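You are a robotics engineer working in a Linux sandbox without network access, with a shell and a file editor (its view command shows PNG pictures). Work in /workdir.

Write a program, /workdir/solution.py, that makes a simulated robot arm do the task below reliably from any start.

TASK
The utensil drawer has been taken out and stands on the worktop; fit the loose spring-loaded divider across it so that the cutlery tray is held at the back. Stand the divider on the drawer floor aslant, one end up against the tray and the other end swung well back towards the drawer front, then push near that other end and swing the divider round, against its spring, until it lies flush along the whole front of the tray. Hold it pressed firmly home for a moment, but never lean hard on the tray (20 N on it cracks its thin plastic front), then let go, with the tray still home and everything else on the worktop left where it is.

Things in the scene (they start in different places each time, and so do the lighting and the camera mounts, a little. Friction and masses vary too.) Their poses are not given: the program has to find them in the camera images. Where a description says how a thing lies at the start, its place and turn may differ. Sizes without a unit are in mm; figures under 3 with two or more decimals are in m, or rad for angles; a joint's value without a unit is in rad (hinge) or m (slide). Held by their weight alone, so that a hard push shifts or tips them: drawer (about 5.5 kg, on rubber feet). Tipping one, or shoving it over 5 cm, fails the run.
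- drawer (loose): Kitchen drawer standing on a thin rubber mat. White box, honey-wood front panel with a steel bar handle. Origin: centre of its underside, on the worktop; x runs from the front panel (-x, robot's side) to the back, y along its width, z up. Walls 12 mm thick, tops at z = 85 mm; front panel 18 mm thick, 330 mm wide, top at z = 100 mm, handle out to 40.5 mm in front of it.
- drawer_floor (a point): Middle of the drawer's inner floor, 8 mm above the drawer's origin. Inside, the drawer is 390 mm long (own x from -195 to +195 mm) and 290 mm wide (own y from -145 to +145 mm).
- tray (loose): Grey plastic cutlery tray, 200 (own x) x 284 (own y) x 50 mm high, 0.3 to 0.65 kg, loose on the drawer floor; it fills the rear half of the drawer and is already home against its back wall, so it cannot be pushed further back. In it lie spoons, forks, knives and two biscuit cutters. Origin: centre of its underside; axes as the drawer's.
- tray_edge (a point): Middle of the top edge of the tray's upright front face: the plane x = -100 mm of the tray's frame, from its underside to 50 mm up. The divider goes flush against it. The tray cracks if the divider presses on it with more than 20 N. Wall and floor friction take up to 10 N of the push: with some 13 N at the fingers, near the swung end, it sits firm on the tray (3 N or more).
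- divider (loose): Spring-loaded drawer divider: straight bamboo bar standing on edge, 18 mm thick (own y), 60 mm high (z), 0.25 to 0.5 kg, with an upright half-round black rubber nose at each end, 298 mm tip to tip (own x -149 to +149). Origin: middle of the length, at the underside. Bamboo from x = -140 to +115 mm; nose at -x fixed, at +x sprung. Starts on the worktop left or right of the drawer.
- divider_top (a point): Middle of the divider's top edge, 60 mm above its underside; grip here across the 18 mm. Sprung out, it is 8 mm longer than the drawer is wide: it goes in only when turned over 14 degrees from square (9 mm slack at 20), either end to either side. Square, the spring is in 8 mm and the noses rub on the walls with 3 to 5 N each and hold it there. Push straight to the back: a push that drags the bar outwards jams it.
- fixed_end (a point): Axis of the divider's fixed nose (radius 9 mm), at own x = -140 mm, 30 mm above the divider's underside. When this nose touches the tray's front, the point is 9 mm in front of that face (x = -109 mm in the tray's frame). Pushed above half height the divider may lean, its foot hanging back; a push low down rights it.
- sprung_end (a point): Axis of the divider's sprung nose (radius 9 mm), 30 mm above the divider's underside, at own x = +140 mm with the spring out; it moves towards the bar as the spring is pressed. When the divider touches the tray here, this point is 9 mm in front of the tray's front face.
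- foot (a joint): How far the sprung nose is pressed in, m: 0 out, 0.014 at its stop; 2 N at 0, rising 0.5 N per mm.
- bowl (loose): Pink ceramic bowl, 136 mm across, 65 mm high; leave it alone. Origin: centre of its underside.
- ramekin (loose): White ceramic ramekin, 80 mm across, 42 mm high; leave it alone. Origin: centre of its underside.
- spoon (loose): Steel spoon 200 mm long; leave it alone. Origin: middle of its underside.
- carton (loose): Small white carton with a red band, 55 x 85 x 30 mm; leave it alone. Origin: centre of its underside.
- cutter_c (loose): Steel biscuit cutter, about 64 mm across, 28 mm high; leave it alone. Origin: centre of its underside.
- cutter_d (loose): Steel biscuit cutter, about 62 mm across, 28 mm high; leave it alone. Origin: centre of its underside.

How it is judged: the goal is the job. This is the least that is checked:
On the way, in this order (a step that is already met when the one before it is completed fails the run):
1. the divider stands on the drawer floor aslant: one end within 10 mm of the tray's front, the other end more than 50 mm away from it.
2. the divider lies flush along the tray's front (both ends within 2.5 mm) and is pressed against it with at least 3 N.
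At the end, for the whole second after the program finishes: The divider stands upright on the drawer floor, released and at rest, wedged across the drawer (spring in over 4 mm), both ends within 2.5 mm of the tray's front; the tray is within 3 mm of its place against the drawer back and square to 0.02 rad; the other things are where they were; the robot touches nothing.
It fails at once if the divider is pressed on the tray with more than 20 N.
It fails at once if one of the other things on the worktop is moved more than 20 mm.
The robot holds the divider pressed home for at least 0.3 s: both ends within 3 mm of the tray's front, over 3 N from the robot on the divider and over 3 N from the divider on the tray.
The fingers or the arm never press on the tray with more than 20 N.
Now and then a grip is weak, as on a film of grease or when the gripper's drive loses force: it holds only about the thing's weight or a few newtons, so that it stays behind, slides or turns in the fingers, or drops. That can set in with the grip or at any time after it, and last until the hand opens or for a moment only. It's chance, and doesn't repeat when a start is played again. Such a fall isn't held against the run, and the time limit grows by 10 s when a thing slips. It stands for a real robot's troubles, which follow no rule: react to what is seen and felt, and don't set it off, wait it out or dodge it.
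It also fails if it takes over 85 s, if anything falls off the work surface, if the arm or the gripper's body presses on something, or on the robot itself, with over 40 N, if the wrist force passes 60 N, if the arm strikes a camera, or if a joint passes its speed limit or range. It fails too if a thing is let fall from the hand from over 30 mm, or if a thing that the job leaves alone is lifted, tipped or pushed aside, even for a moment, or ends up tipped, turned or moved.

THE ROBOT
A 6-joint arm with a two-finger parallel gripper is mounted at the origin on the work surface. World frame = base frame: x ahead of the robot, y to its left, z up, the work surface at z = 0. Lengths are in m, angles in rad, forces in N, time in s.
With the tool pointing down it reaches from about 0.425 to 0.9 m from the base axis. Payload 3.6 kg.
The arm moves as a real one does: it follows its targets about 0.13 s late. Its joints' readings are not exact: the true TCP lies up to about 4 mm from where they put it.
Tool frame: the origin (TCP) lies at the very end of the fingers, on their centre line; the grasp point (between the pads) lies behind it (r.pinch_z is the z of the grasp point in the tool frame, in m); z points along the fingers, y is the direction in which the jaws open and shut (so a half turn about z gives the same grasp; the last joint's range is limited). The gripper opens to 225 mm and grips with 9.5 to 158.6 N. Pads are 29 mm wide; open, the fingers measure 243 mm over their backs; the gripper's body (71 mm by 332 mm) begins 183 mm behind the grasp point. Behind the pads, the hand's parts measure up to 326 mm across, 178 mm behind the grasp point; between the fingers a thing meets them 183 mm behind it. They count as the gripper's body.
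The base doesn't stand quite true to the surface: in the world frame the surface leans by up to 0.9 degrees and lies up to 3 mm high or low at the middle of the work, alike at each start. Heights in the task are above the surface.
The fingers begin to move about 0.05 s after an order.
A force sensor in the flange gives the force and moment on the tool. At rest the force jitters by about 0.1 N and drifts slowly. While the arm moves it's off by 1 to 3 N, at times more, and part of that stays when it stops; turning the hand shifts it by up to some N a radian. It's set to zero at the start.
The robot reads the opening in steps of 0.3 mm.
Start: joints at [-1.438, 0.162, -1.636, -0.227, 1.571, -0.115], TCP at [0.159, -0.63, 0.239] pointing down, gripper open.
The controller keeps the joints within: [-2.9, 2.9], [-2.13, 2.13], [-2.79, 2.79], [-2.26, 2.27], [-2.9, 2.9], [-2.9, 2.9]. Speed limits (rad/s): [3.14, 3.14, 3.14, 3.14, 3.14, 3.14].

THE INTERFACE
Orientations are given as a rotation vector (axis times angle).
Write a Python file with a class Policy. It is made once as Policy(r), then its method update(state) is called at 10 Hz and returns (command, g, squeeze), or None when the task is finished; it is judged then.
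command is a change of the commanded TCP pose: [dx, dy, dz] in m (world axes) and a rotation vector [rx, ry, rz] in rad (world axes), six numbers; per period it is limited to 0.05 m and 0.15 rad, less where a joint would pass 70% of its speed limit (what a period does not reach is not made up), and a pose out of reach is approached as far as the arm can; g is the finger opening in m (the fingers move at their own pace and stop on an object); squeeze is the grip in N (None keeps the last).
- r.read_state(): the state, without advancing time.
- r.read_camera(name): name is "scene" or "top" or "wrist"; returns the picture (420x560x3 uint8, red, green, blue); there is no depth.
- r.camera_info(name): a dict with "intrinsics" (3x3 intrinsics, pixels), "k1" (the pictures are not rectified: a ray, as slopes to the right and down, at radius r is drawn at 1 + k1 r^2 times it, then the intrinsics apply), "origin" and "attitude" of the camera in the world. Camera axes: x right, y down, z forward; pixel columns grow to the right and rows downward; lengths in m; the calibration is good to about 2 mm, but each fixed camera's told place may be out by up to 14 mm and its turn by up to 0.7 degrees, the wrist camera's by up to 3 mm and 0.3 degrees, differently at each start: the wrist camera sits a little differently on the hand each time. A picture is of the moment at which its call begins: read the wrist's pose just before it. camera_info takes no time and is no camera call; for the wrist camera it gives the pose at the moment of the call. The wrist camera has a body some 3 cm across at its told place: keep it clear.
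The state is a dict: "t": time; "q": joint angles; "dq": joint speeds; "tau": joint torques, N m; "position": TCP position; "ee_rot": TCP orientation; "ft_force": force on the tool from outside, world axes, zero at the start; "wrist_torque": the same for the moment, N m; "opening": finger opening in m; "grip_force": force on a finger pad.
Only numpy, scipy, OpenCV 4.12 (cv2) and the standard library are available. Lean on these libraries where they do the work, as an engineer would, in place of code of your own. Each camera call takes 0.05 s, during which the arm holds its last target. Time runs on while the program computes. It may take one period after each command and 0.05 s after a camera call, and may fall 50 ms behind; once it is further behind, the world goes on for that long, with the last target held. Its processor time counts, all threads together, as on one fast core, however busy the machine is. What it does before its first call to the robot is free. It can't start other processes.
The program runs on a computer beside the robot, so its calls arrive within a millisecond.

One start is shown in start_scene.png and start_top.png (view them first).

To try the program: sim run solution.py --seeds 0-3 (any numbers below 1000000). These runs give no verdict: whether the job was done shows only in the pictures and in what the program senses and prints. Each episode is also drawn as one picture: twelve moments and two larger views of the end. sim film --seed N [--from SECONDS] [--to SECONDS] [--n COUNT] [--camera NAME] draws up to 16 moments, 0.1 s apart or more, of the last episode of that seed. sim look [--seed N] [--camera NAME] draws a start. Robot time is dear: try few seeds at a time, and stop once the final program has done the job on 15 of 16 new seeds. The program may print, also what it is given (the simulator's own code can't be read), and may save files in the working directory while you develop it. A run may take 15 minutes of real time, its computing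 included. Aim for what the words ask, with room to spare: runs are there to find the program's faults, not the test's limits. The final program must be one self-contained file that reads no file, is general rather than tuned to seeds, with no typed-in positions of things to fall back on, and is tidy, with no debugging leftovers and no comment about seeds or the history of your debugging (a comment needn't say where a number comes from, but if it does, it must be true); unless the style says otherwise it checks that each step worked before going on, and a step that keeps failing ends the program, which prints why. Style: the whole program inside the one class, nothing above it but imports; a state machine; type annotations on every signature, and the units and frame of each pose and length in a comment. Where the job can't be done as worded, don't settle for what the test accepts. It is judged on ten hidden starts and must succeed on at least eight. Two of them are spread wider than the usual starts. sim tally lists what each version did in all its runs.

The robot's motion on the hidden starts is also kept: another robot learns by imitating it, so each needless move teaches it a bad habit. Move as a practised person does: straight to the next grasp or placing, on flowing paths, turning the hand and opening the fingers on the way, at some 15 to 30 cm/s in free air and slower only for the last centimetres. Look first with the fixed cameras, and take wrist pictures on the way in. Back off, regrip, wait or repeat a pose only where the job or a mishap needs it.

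View /workdir/start_scene.png

View /workdir/start_top.png

```bash
cd /workdir; ls -la; sim --help; sim run --help; sim look --help; nproc; python3 -c "import scipy,cv2,sys;print(scipy.__version__,sys.version)"; python3 -c "import matplotlib"
```

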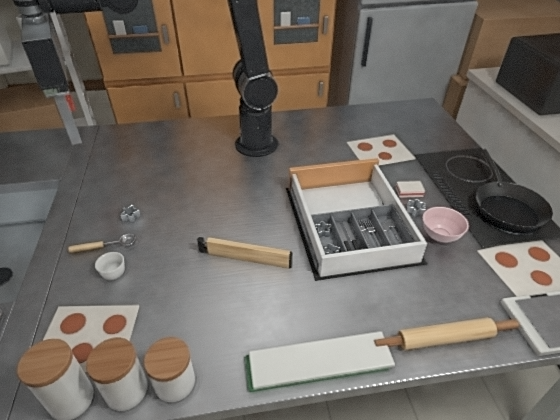

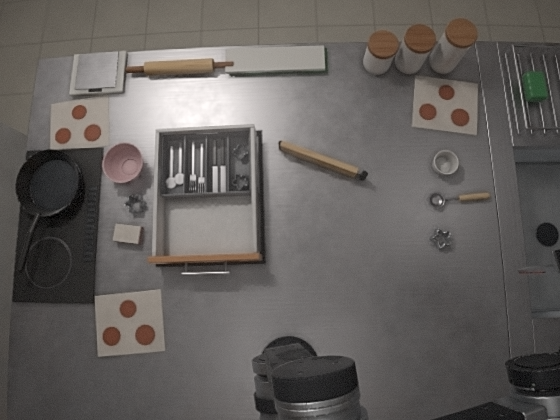

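```text
total 644
drwxr-xr-x  3 agent agent   4096 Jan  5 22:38 .
drwxr-xr-x 23 root  root    4096 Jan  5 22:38 ..
drwxr-xr-x  2 agent agent   4096 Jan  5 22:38 pics
-rw-r--r--  1 agent agent 332340 Jan  1  1970 start_scene.png
-rw-r--r--  1 agent agent 307309 Jan  1  1970 start_top.png
usage: sim [-h] {run,look,film,tally} ...

positional arguments:
  {run,look,film,tally}

options:
  -h, --help            show this help message and exit
usage: sim run [-h] [--seeds SEEDS] [--film] program

positional arguments:
  program

options:
  -h, --help     show this help message and exit
  --seeds SEEDS
  --film
usage: sim look [-h] [--seed SEED] [--camera CAMERA]

options:
  -h, --help       show this help message and exit
  --seed SEED
  --camera CAMERA
4
1.16.1 3.13.15 (main, Aug  5 2026, 12:25:43) [GCC 15.3.0]
Traceback (most recent call last):
  File "<string>", line 1, in <module>
    import matplotlib
ModuleNotFoundError: No module named 'matplotlib'
```

```bash
cd /workdir; for s in 0 1; do sim look --seed $s; done; sim look --seed 0 --camera wrist; sim look --seed 0 --camera top; ls -la pics; sim tally
```

```text
picture: /workdir/pics/look_1.png
picture: /workdir/pics/look_2.png
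picture: /workdir/pics/look_3.png
picture: /workdir/pics/look_4.png
total 1264
drwxr-xr-x 2 agent agent   4096 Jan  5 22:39 .
drwxr-xr-x 3 agent agent   4096 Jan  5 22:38 ..
-rw-r--r-- 1 agent agent 324994 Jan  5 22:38 look_1.png
-rw-r--r-- 1 agent agent 336795 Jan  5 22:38 look_2.png
-rw-r--r-- 1 agent agent 295253 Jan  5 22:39 look_3.png
-rw-r--r-- 1 agent agent 317003 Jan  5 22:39 look_4.png
no runs yet
```

```bash
cd /workdir; mkdir -p data; cat > cap.py <<'E'
import numpy as np, cv2, pickle, os, time
class Policy:
    def __init__(s, r): s.r=r
    def update(s, st):
        d={'st':st}
        for n in ('scene','top','wrist'):
            d[n]=(s.r.camera_info(n), s.r.read_camera(n))
        k='%d'%(abs(d['top'][0]['origin'][0])*1e6)
        print(k, s.r.pinch_z, [x for x in dir(s.r) if x[0]!='_'])
        print(st,{n:d[n][0] for n in ('scene','top','wrist')})
        pickle.dump(d,open('data/c_%s.pkl'%k,'wb'))
        return None
E
time sim run cap.py --seeds 0-1; ls data
```

View /workdir/pics/look_3.png

```text
seed 0: ran (1.45 s)
  peaks (forces smoothed over 0.04 s; joint_speed as a share of its limit): {'wrist_N': 0.27, 'joint_speed': 0.0}
  printed:
    284002 -0.0115 ['MotionError', 'camera_info', 'pinch_z', 'read_camera', 'read_state']
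    {'t': 0.0, 'q': array([-1.43829924,  0.16184086, -1.63630098, -0.22642311,  1.57080371,
           -0.11531459]), 'dq': array([ 1.31611586e-03, -6.20010929e-04, -2.33132316e-03, -2.89528339e-04,
           -1.74861252e-03,  1.70147582e-05]), 'tau': array([-5.74544442e-01, -5.99358469e+01,  4.07900423e+01, -1.10979855e+01,
           -3.96087526e-02,  1.16132098e-02]), 'position': array([ 0.15940201, -0.62987023,  0.23803009]), 'ee_rot': array([-2.47844205e+00,  1.92946440e+00,  1.02496047e-03]), 'ft_force': array([0., 0., 0.]), 'wrist_torque': array([-5.92447375e-05, -8.33592384e-04,  5.04248702e-04]), 'grip_force': 0.0, 'opening': 0.224992} {'scene': {'intrinsics': array([[415.97456732,   0.        , 275.21402333],
           [  0.        , 415.97456732, 204.44967315],
           [  0.        ,   0.        ,   1.        ]]), 'k1': 0.03774391912668049, 'origin': array([ 1.47647213, -0.1554725 ,  1.00451567]), 'attitude': array([-1.81668075, -1.59393399,  0.68806189])}, 'top': {'intrinsics': array([[385.96215767,   0.        , 282.0900865 ],
           [  0.        , 385.96215767, 205.89598448],
           [  0.        ,   0.        ,   1.        ]]), 'k1': -0.09000192255914505, 'origin': array([ 0.2840028 , -0.0219236 ,  1.19350635]), 'attitude': array([-2.11472291,  2.14285836, -0.18599584])}, 'wrist': {'intrinsics': array([[394.49527555,   0.        , 285.50294951],
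           [  0.        , 394.49527555, 212.0267335 ],
           [  0.        ,   0.        ,   1.        ]]), 'k1': 0.018182843535887006, 'origin': array([ 0.18946821, -0.71896116,  0.53160652]), 'attitude': array([ 0.38295289, -3.07025287, -0.34762504])}}
seed 1: ran (1.45 s)
  peaks (forces smoothed over 0.04 s; joint_speed as a share of its limit): {'wrist_N': 0.27, 'joint_speed': 0.0}
  printed:
    256449 -0.0115 ['MotionError', 'camera_info', 'pinch_z', 'read_camera', 'read_state']
    {'t': 0.0, 'q': array([-1.43829241,  0.16184712, -1.63631051, -0.22642991,  1.57080564,
           -0.11529652]), 'dq': array([-0.00021029,  0.000456  , -0.00200577,  0.00053727,  0.00249889,
            0.00194298]), 'tau': array([-5.68312265e-01, -5.99735328e+01,  4.08042663e+01, -1.10937176e+01,
           -7.85096519e-03,  2.68803392e-02]), 'position': array([ 0.15940678, -0.629867  ,  0.23802219]), 'ee_rot': array([-2.47842515e+00,  1.92947362e+00,  1.03291204e-03]), 'ft_force': array([0., 0., 0.]), 'wrist_torque': array([0.00966181, 0.00644084, 0.00364068]), 'grip_force': 0.0, 'opening': 0.224992} {'scene': {'intrinsics': array([[415.97456732,   0.        , 275.21402333],
           [  0.        , 415.97456732, 204.44967315],
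           [  0.        ,   0.        ,   1.        ]]), 'k1': 0.03774391912668049, 'origin': array([ 1.48321048, -0.1743829 ,  0.95847898]), 'attitude': array([-1.82014118, -1.56361421,  0.68593444])}, 'top': {'intrinsics': array([[385.96215767,   0.        , 282.0900865 ],
           [  0.        , 385.96215767, 205.89598448],
           [  0.        ,   0.        ,   1.        ]]), 'k1': -0.09000192255914505, 'origin': array([ 0.2564492 , -0.00838397,  1.207974  ]), 'attitude': array([-2.09719076,  2.14112613, -0.1843125 ])}, 'wrist': {'intrinsics': array([[394.49527555,   0.        , 285.50294951],
           [  0.        , 394.49527555, 212.0267335 ],
           [  0.        ,   0.        ,   1.        ]]), 'k1': 0.018182843535887006, 'origin': array([ 0.18946954, -0.71896095,  0.53160717]), 'attitude': array([ 0.38295289, -3.07025287, -0.34762504])}}
2 run
c_256449.pkl
c_284002.pkl

real	0m1.740s
user	0m0.021s
sys	0m0.009s
```

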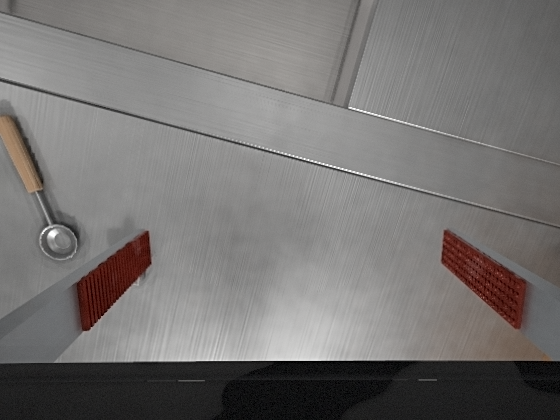

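```bash
cd /workdir; rm data/*; sed -i '/print(st/d' cap.py; for s in $(seq 0 23); do sim run cap.py --seeds $s >/dev/null; mv data/c_*.pkl data/s$s.pkl; done
cat > mont.py <<'E'
import pickle,cv2,numpy as np
for cam in ('top','scene'):
  for b in (0,12):
    im=[pickle.load(open(f'data/s{s}.pkl','rb'))[cam][1][...,::-1] for s in range(b,b+12)]
    cv2.imwrite(f'm_{cam}{b}.png',np.vstack([np.hstack(im[i:i+3]) for i in range(0,12,3)]))
E
python3 mont.py
```

View /workdir/m_top0.png

View /workdir/m_top12.png

View /workdir/m_scene0.png

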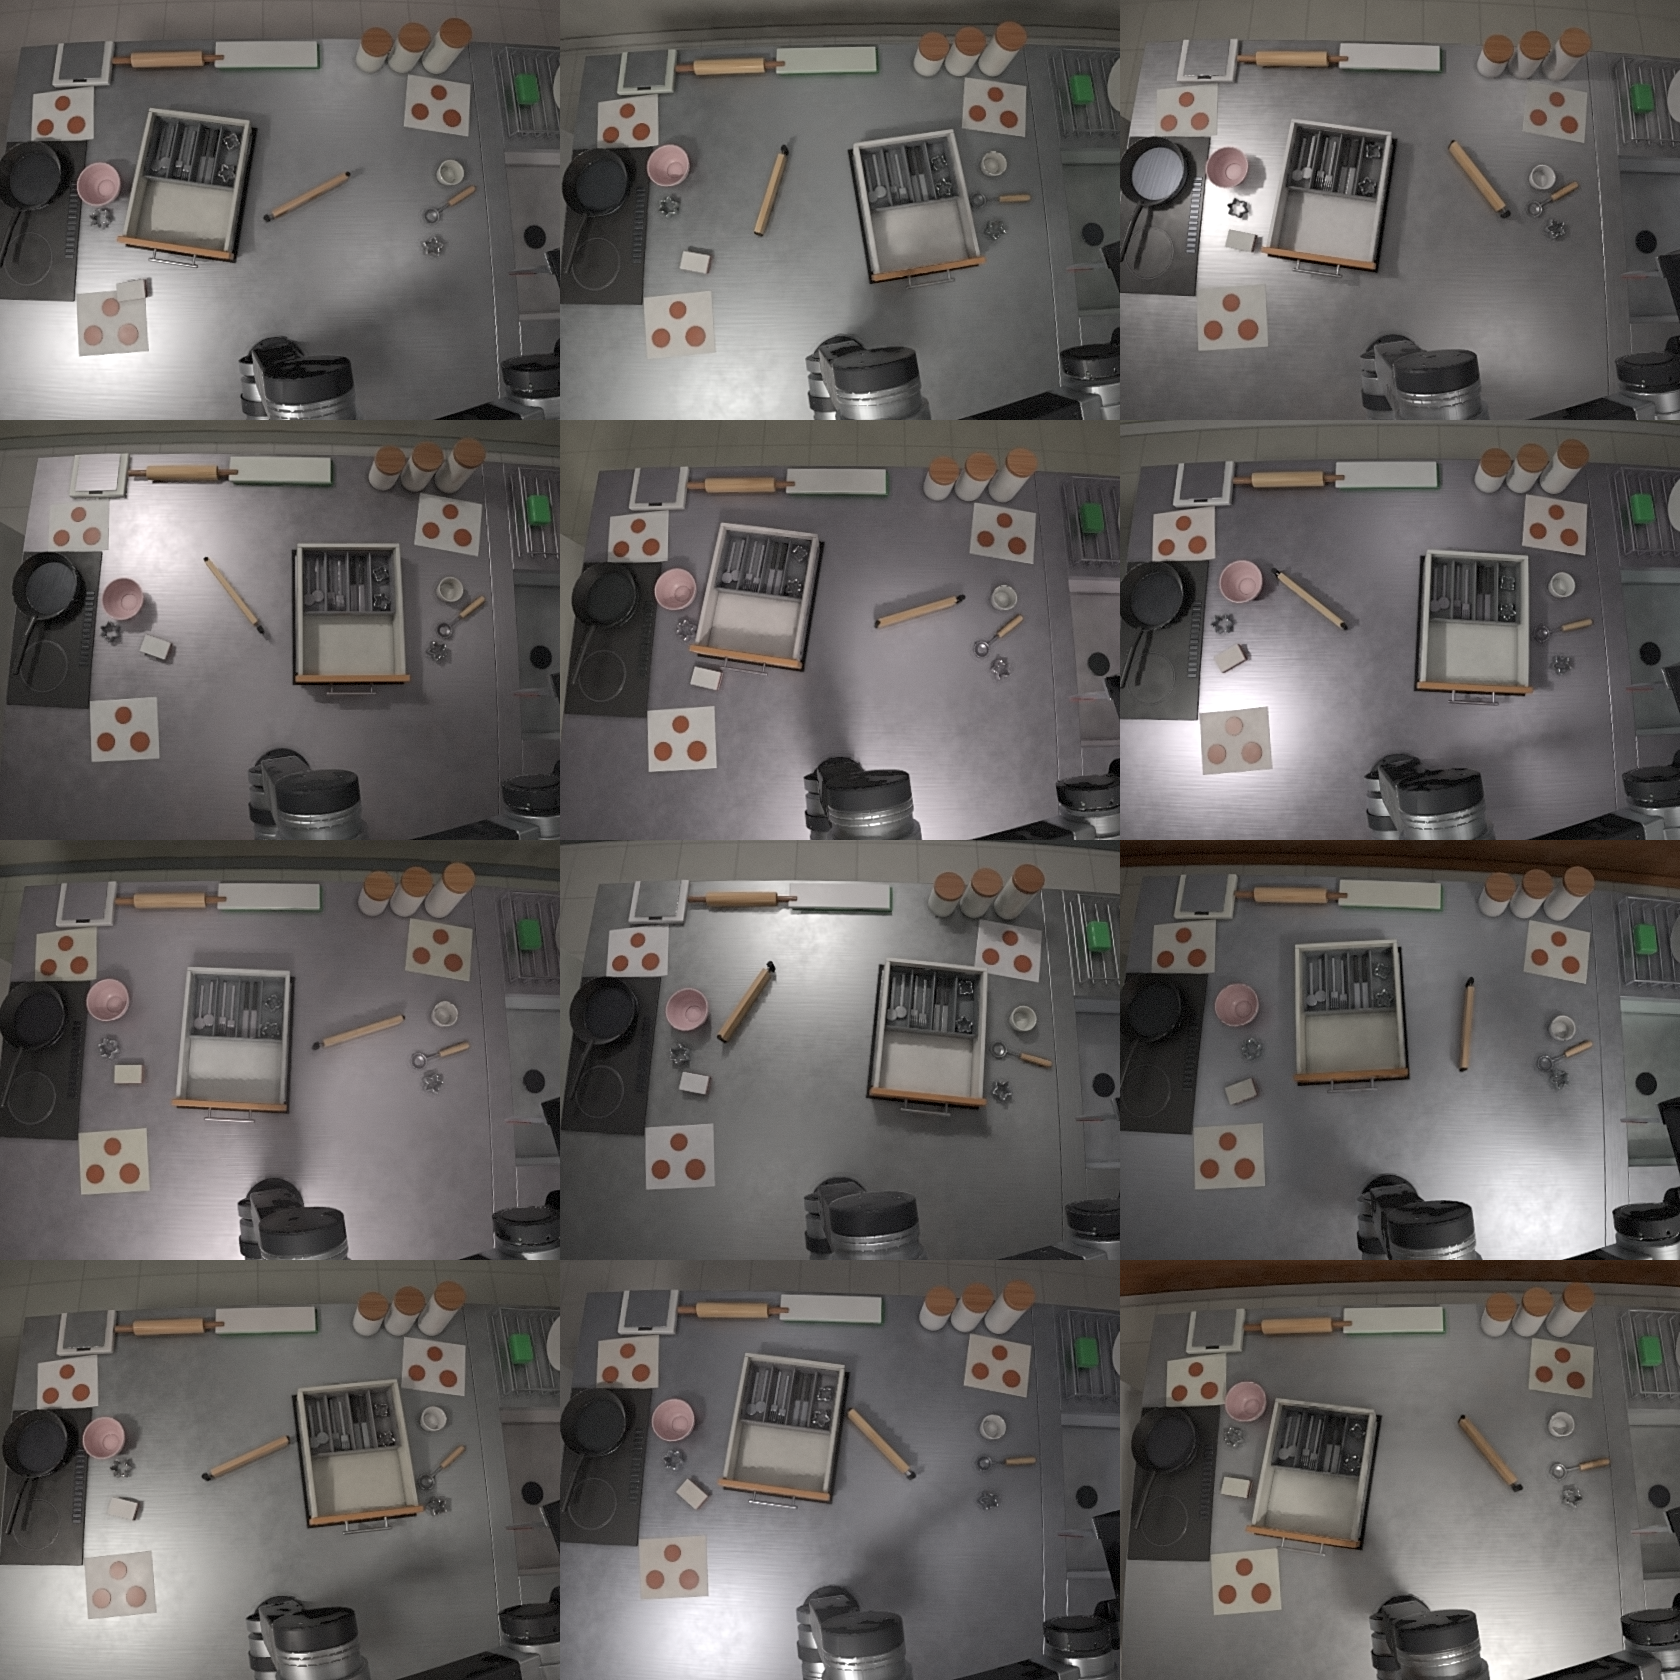

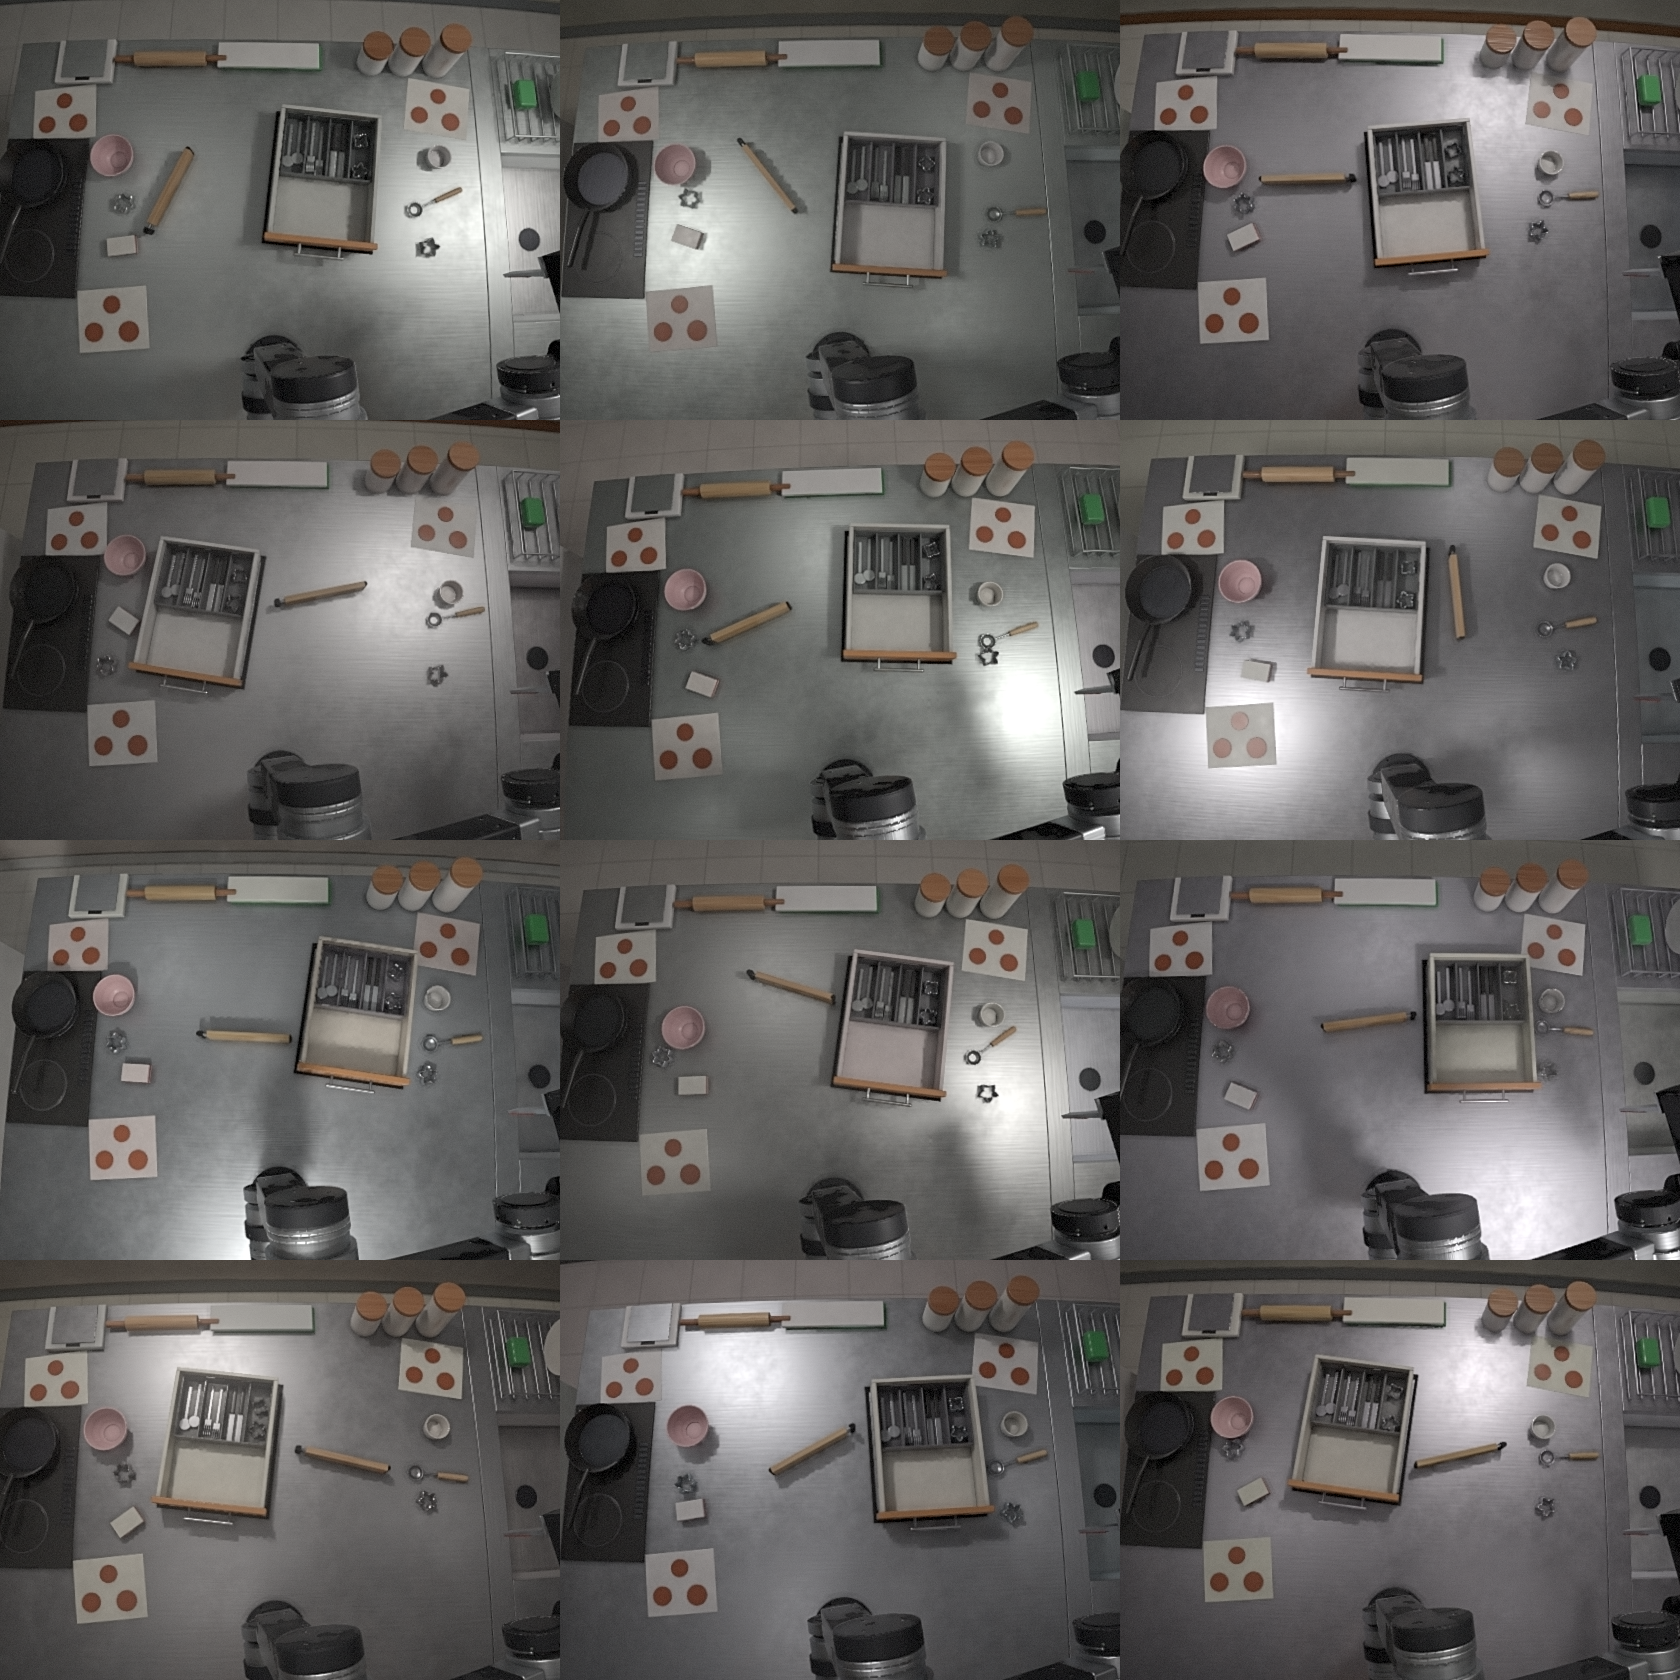

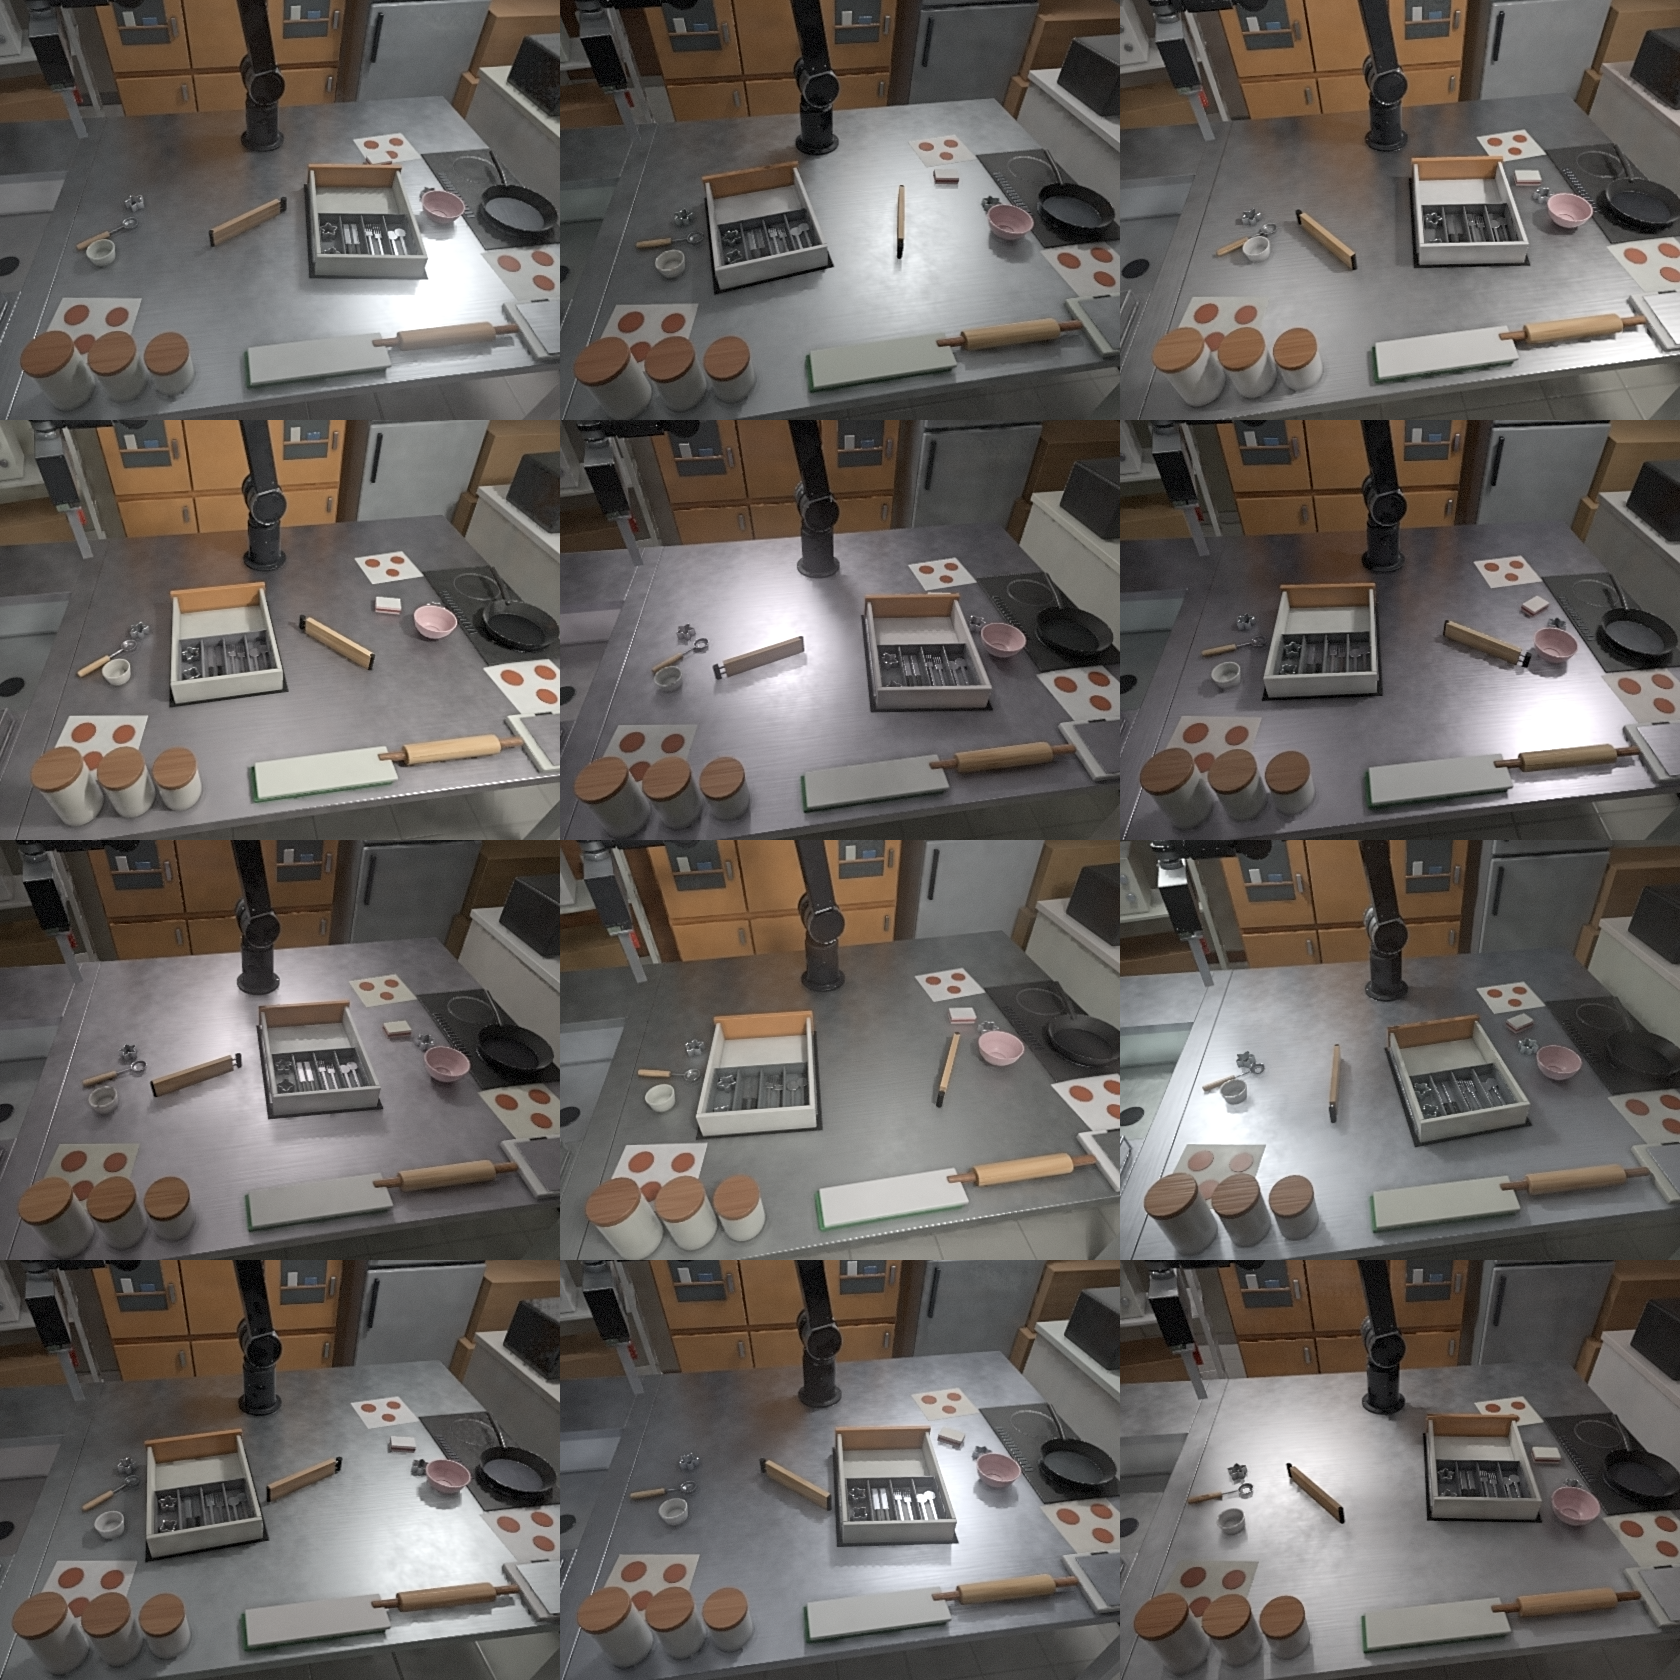

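```bash
cd /workdir; cat > z.py <<'E'
import pickle,cv2,numpy as np
from scipy.spatial.transform import Rotation as R
L=lambda s:pickle.load(open(f'data/s{s}.pkl','rb'))
def c(s,cam,x,y,w=150): return cv2.resize(L(s)[cam][1][y:y+w,x:x+w,::-1],(520,520),interpolation=cv2.INTER_CUBIC)
cv2.imwrite('z.png',np.vstack([np.hstack([c(3,'scene',0,0),c(4,'scene',125,160),c(3,'scene',155,150)]),np.hstack([c(3,'top',275,120,160),c(15,'top',240,100),c(19,'top',170,90)])]))
d=L(0);Rt=R.from_rotvec(d['st']['ee_rot']);print(Rt.as_matrix().round(3));w=d['wrist'][0]
print(Rt.inv().apply(w['origin']-d['st']['position']),(Rt.inv()*R.from_rotvec(w['attitude'])).as_matrix().round(3))
ims=[]
for s in (0,2,3,8,13,15,19,21,22):
    im=L(s)['top'][1].astype(np.float32); im=cv2.GaussianBlur(im,(0,0),.7)
    k=(im[...,0]-im[...,2])/(im.sum(2)/3+20)
    ims.append(np.clip(k*300+30,0,255).astype(np.uint8))
cv2.imwrite('z2.png',np.vstack([np.hstack(ims[i:i+3]) for i in (0,3,6)]))
E
python3 z.py
```

View /workdir/z.png

View /workdir/z2.png

```text
[[ 0.245 -0.969 -0.   ]
 [-0.969 -0.245  0.001]
 [-0.001 -0.    -1.   ]]
[ 0.09347528 -0.00732854 -0.2936613 ] [[ 0.    -0.975 -0.223]
 [ 1.     0.     0.   ]
 [-0.    -0.223  0.975]]
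```

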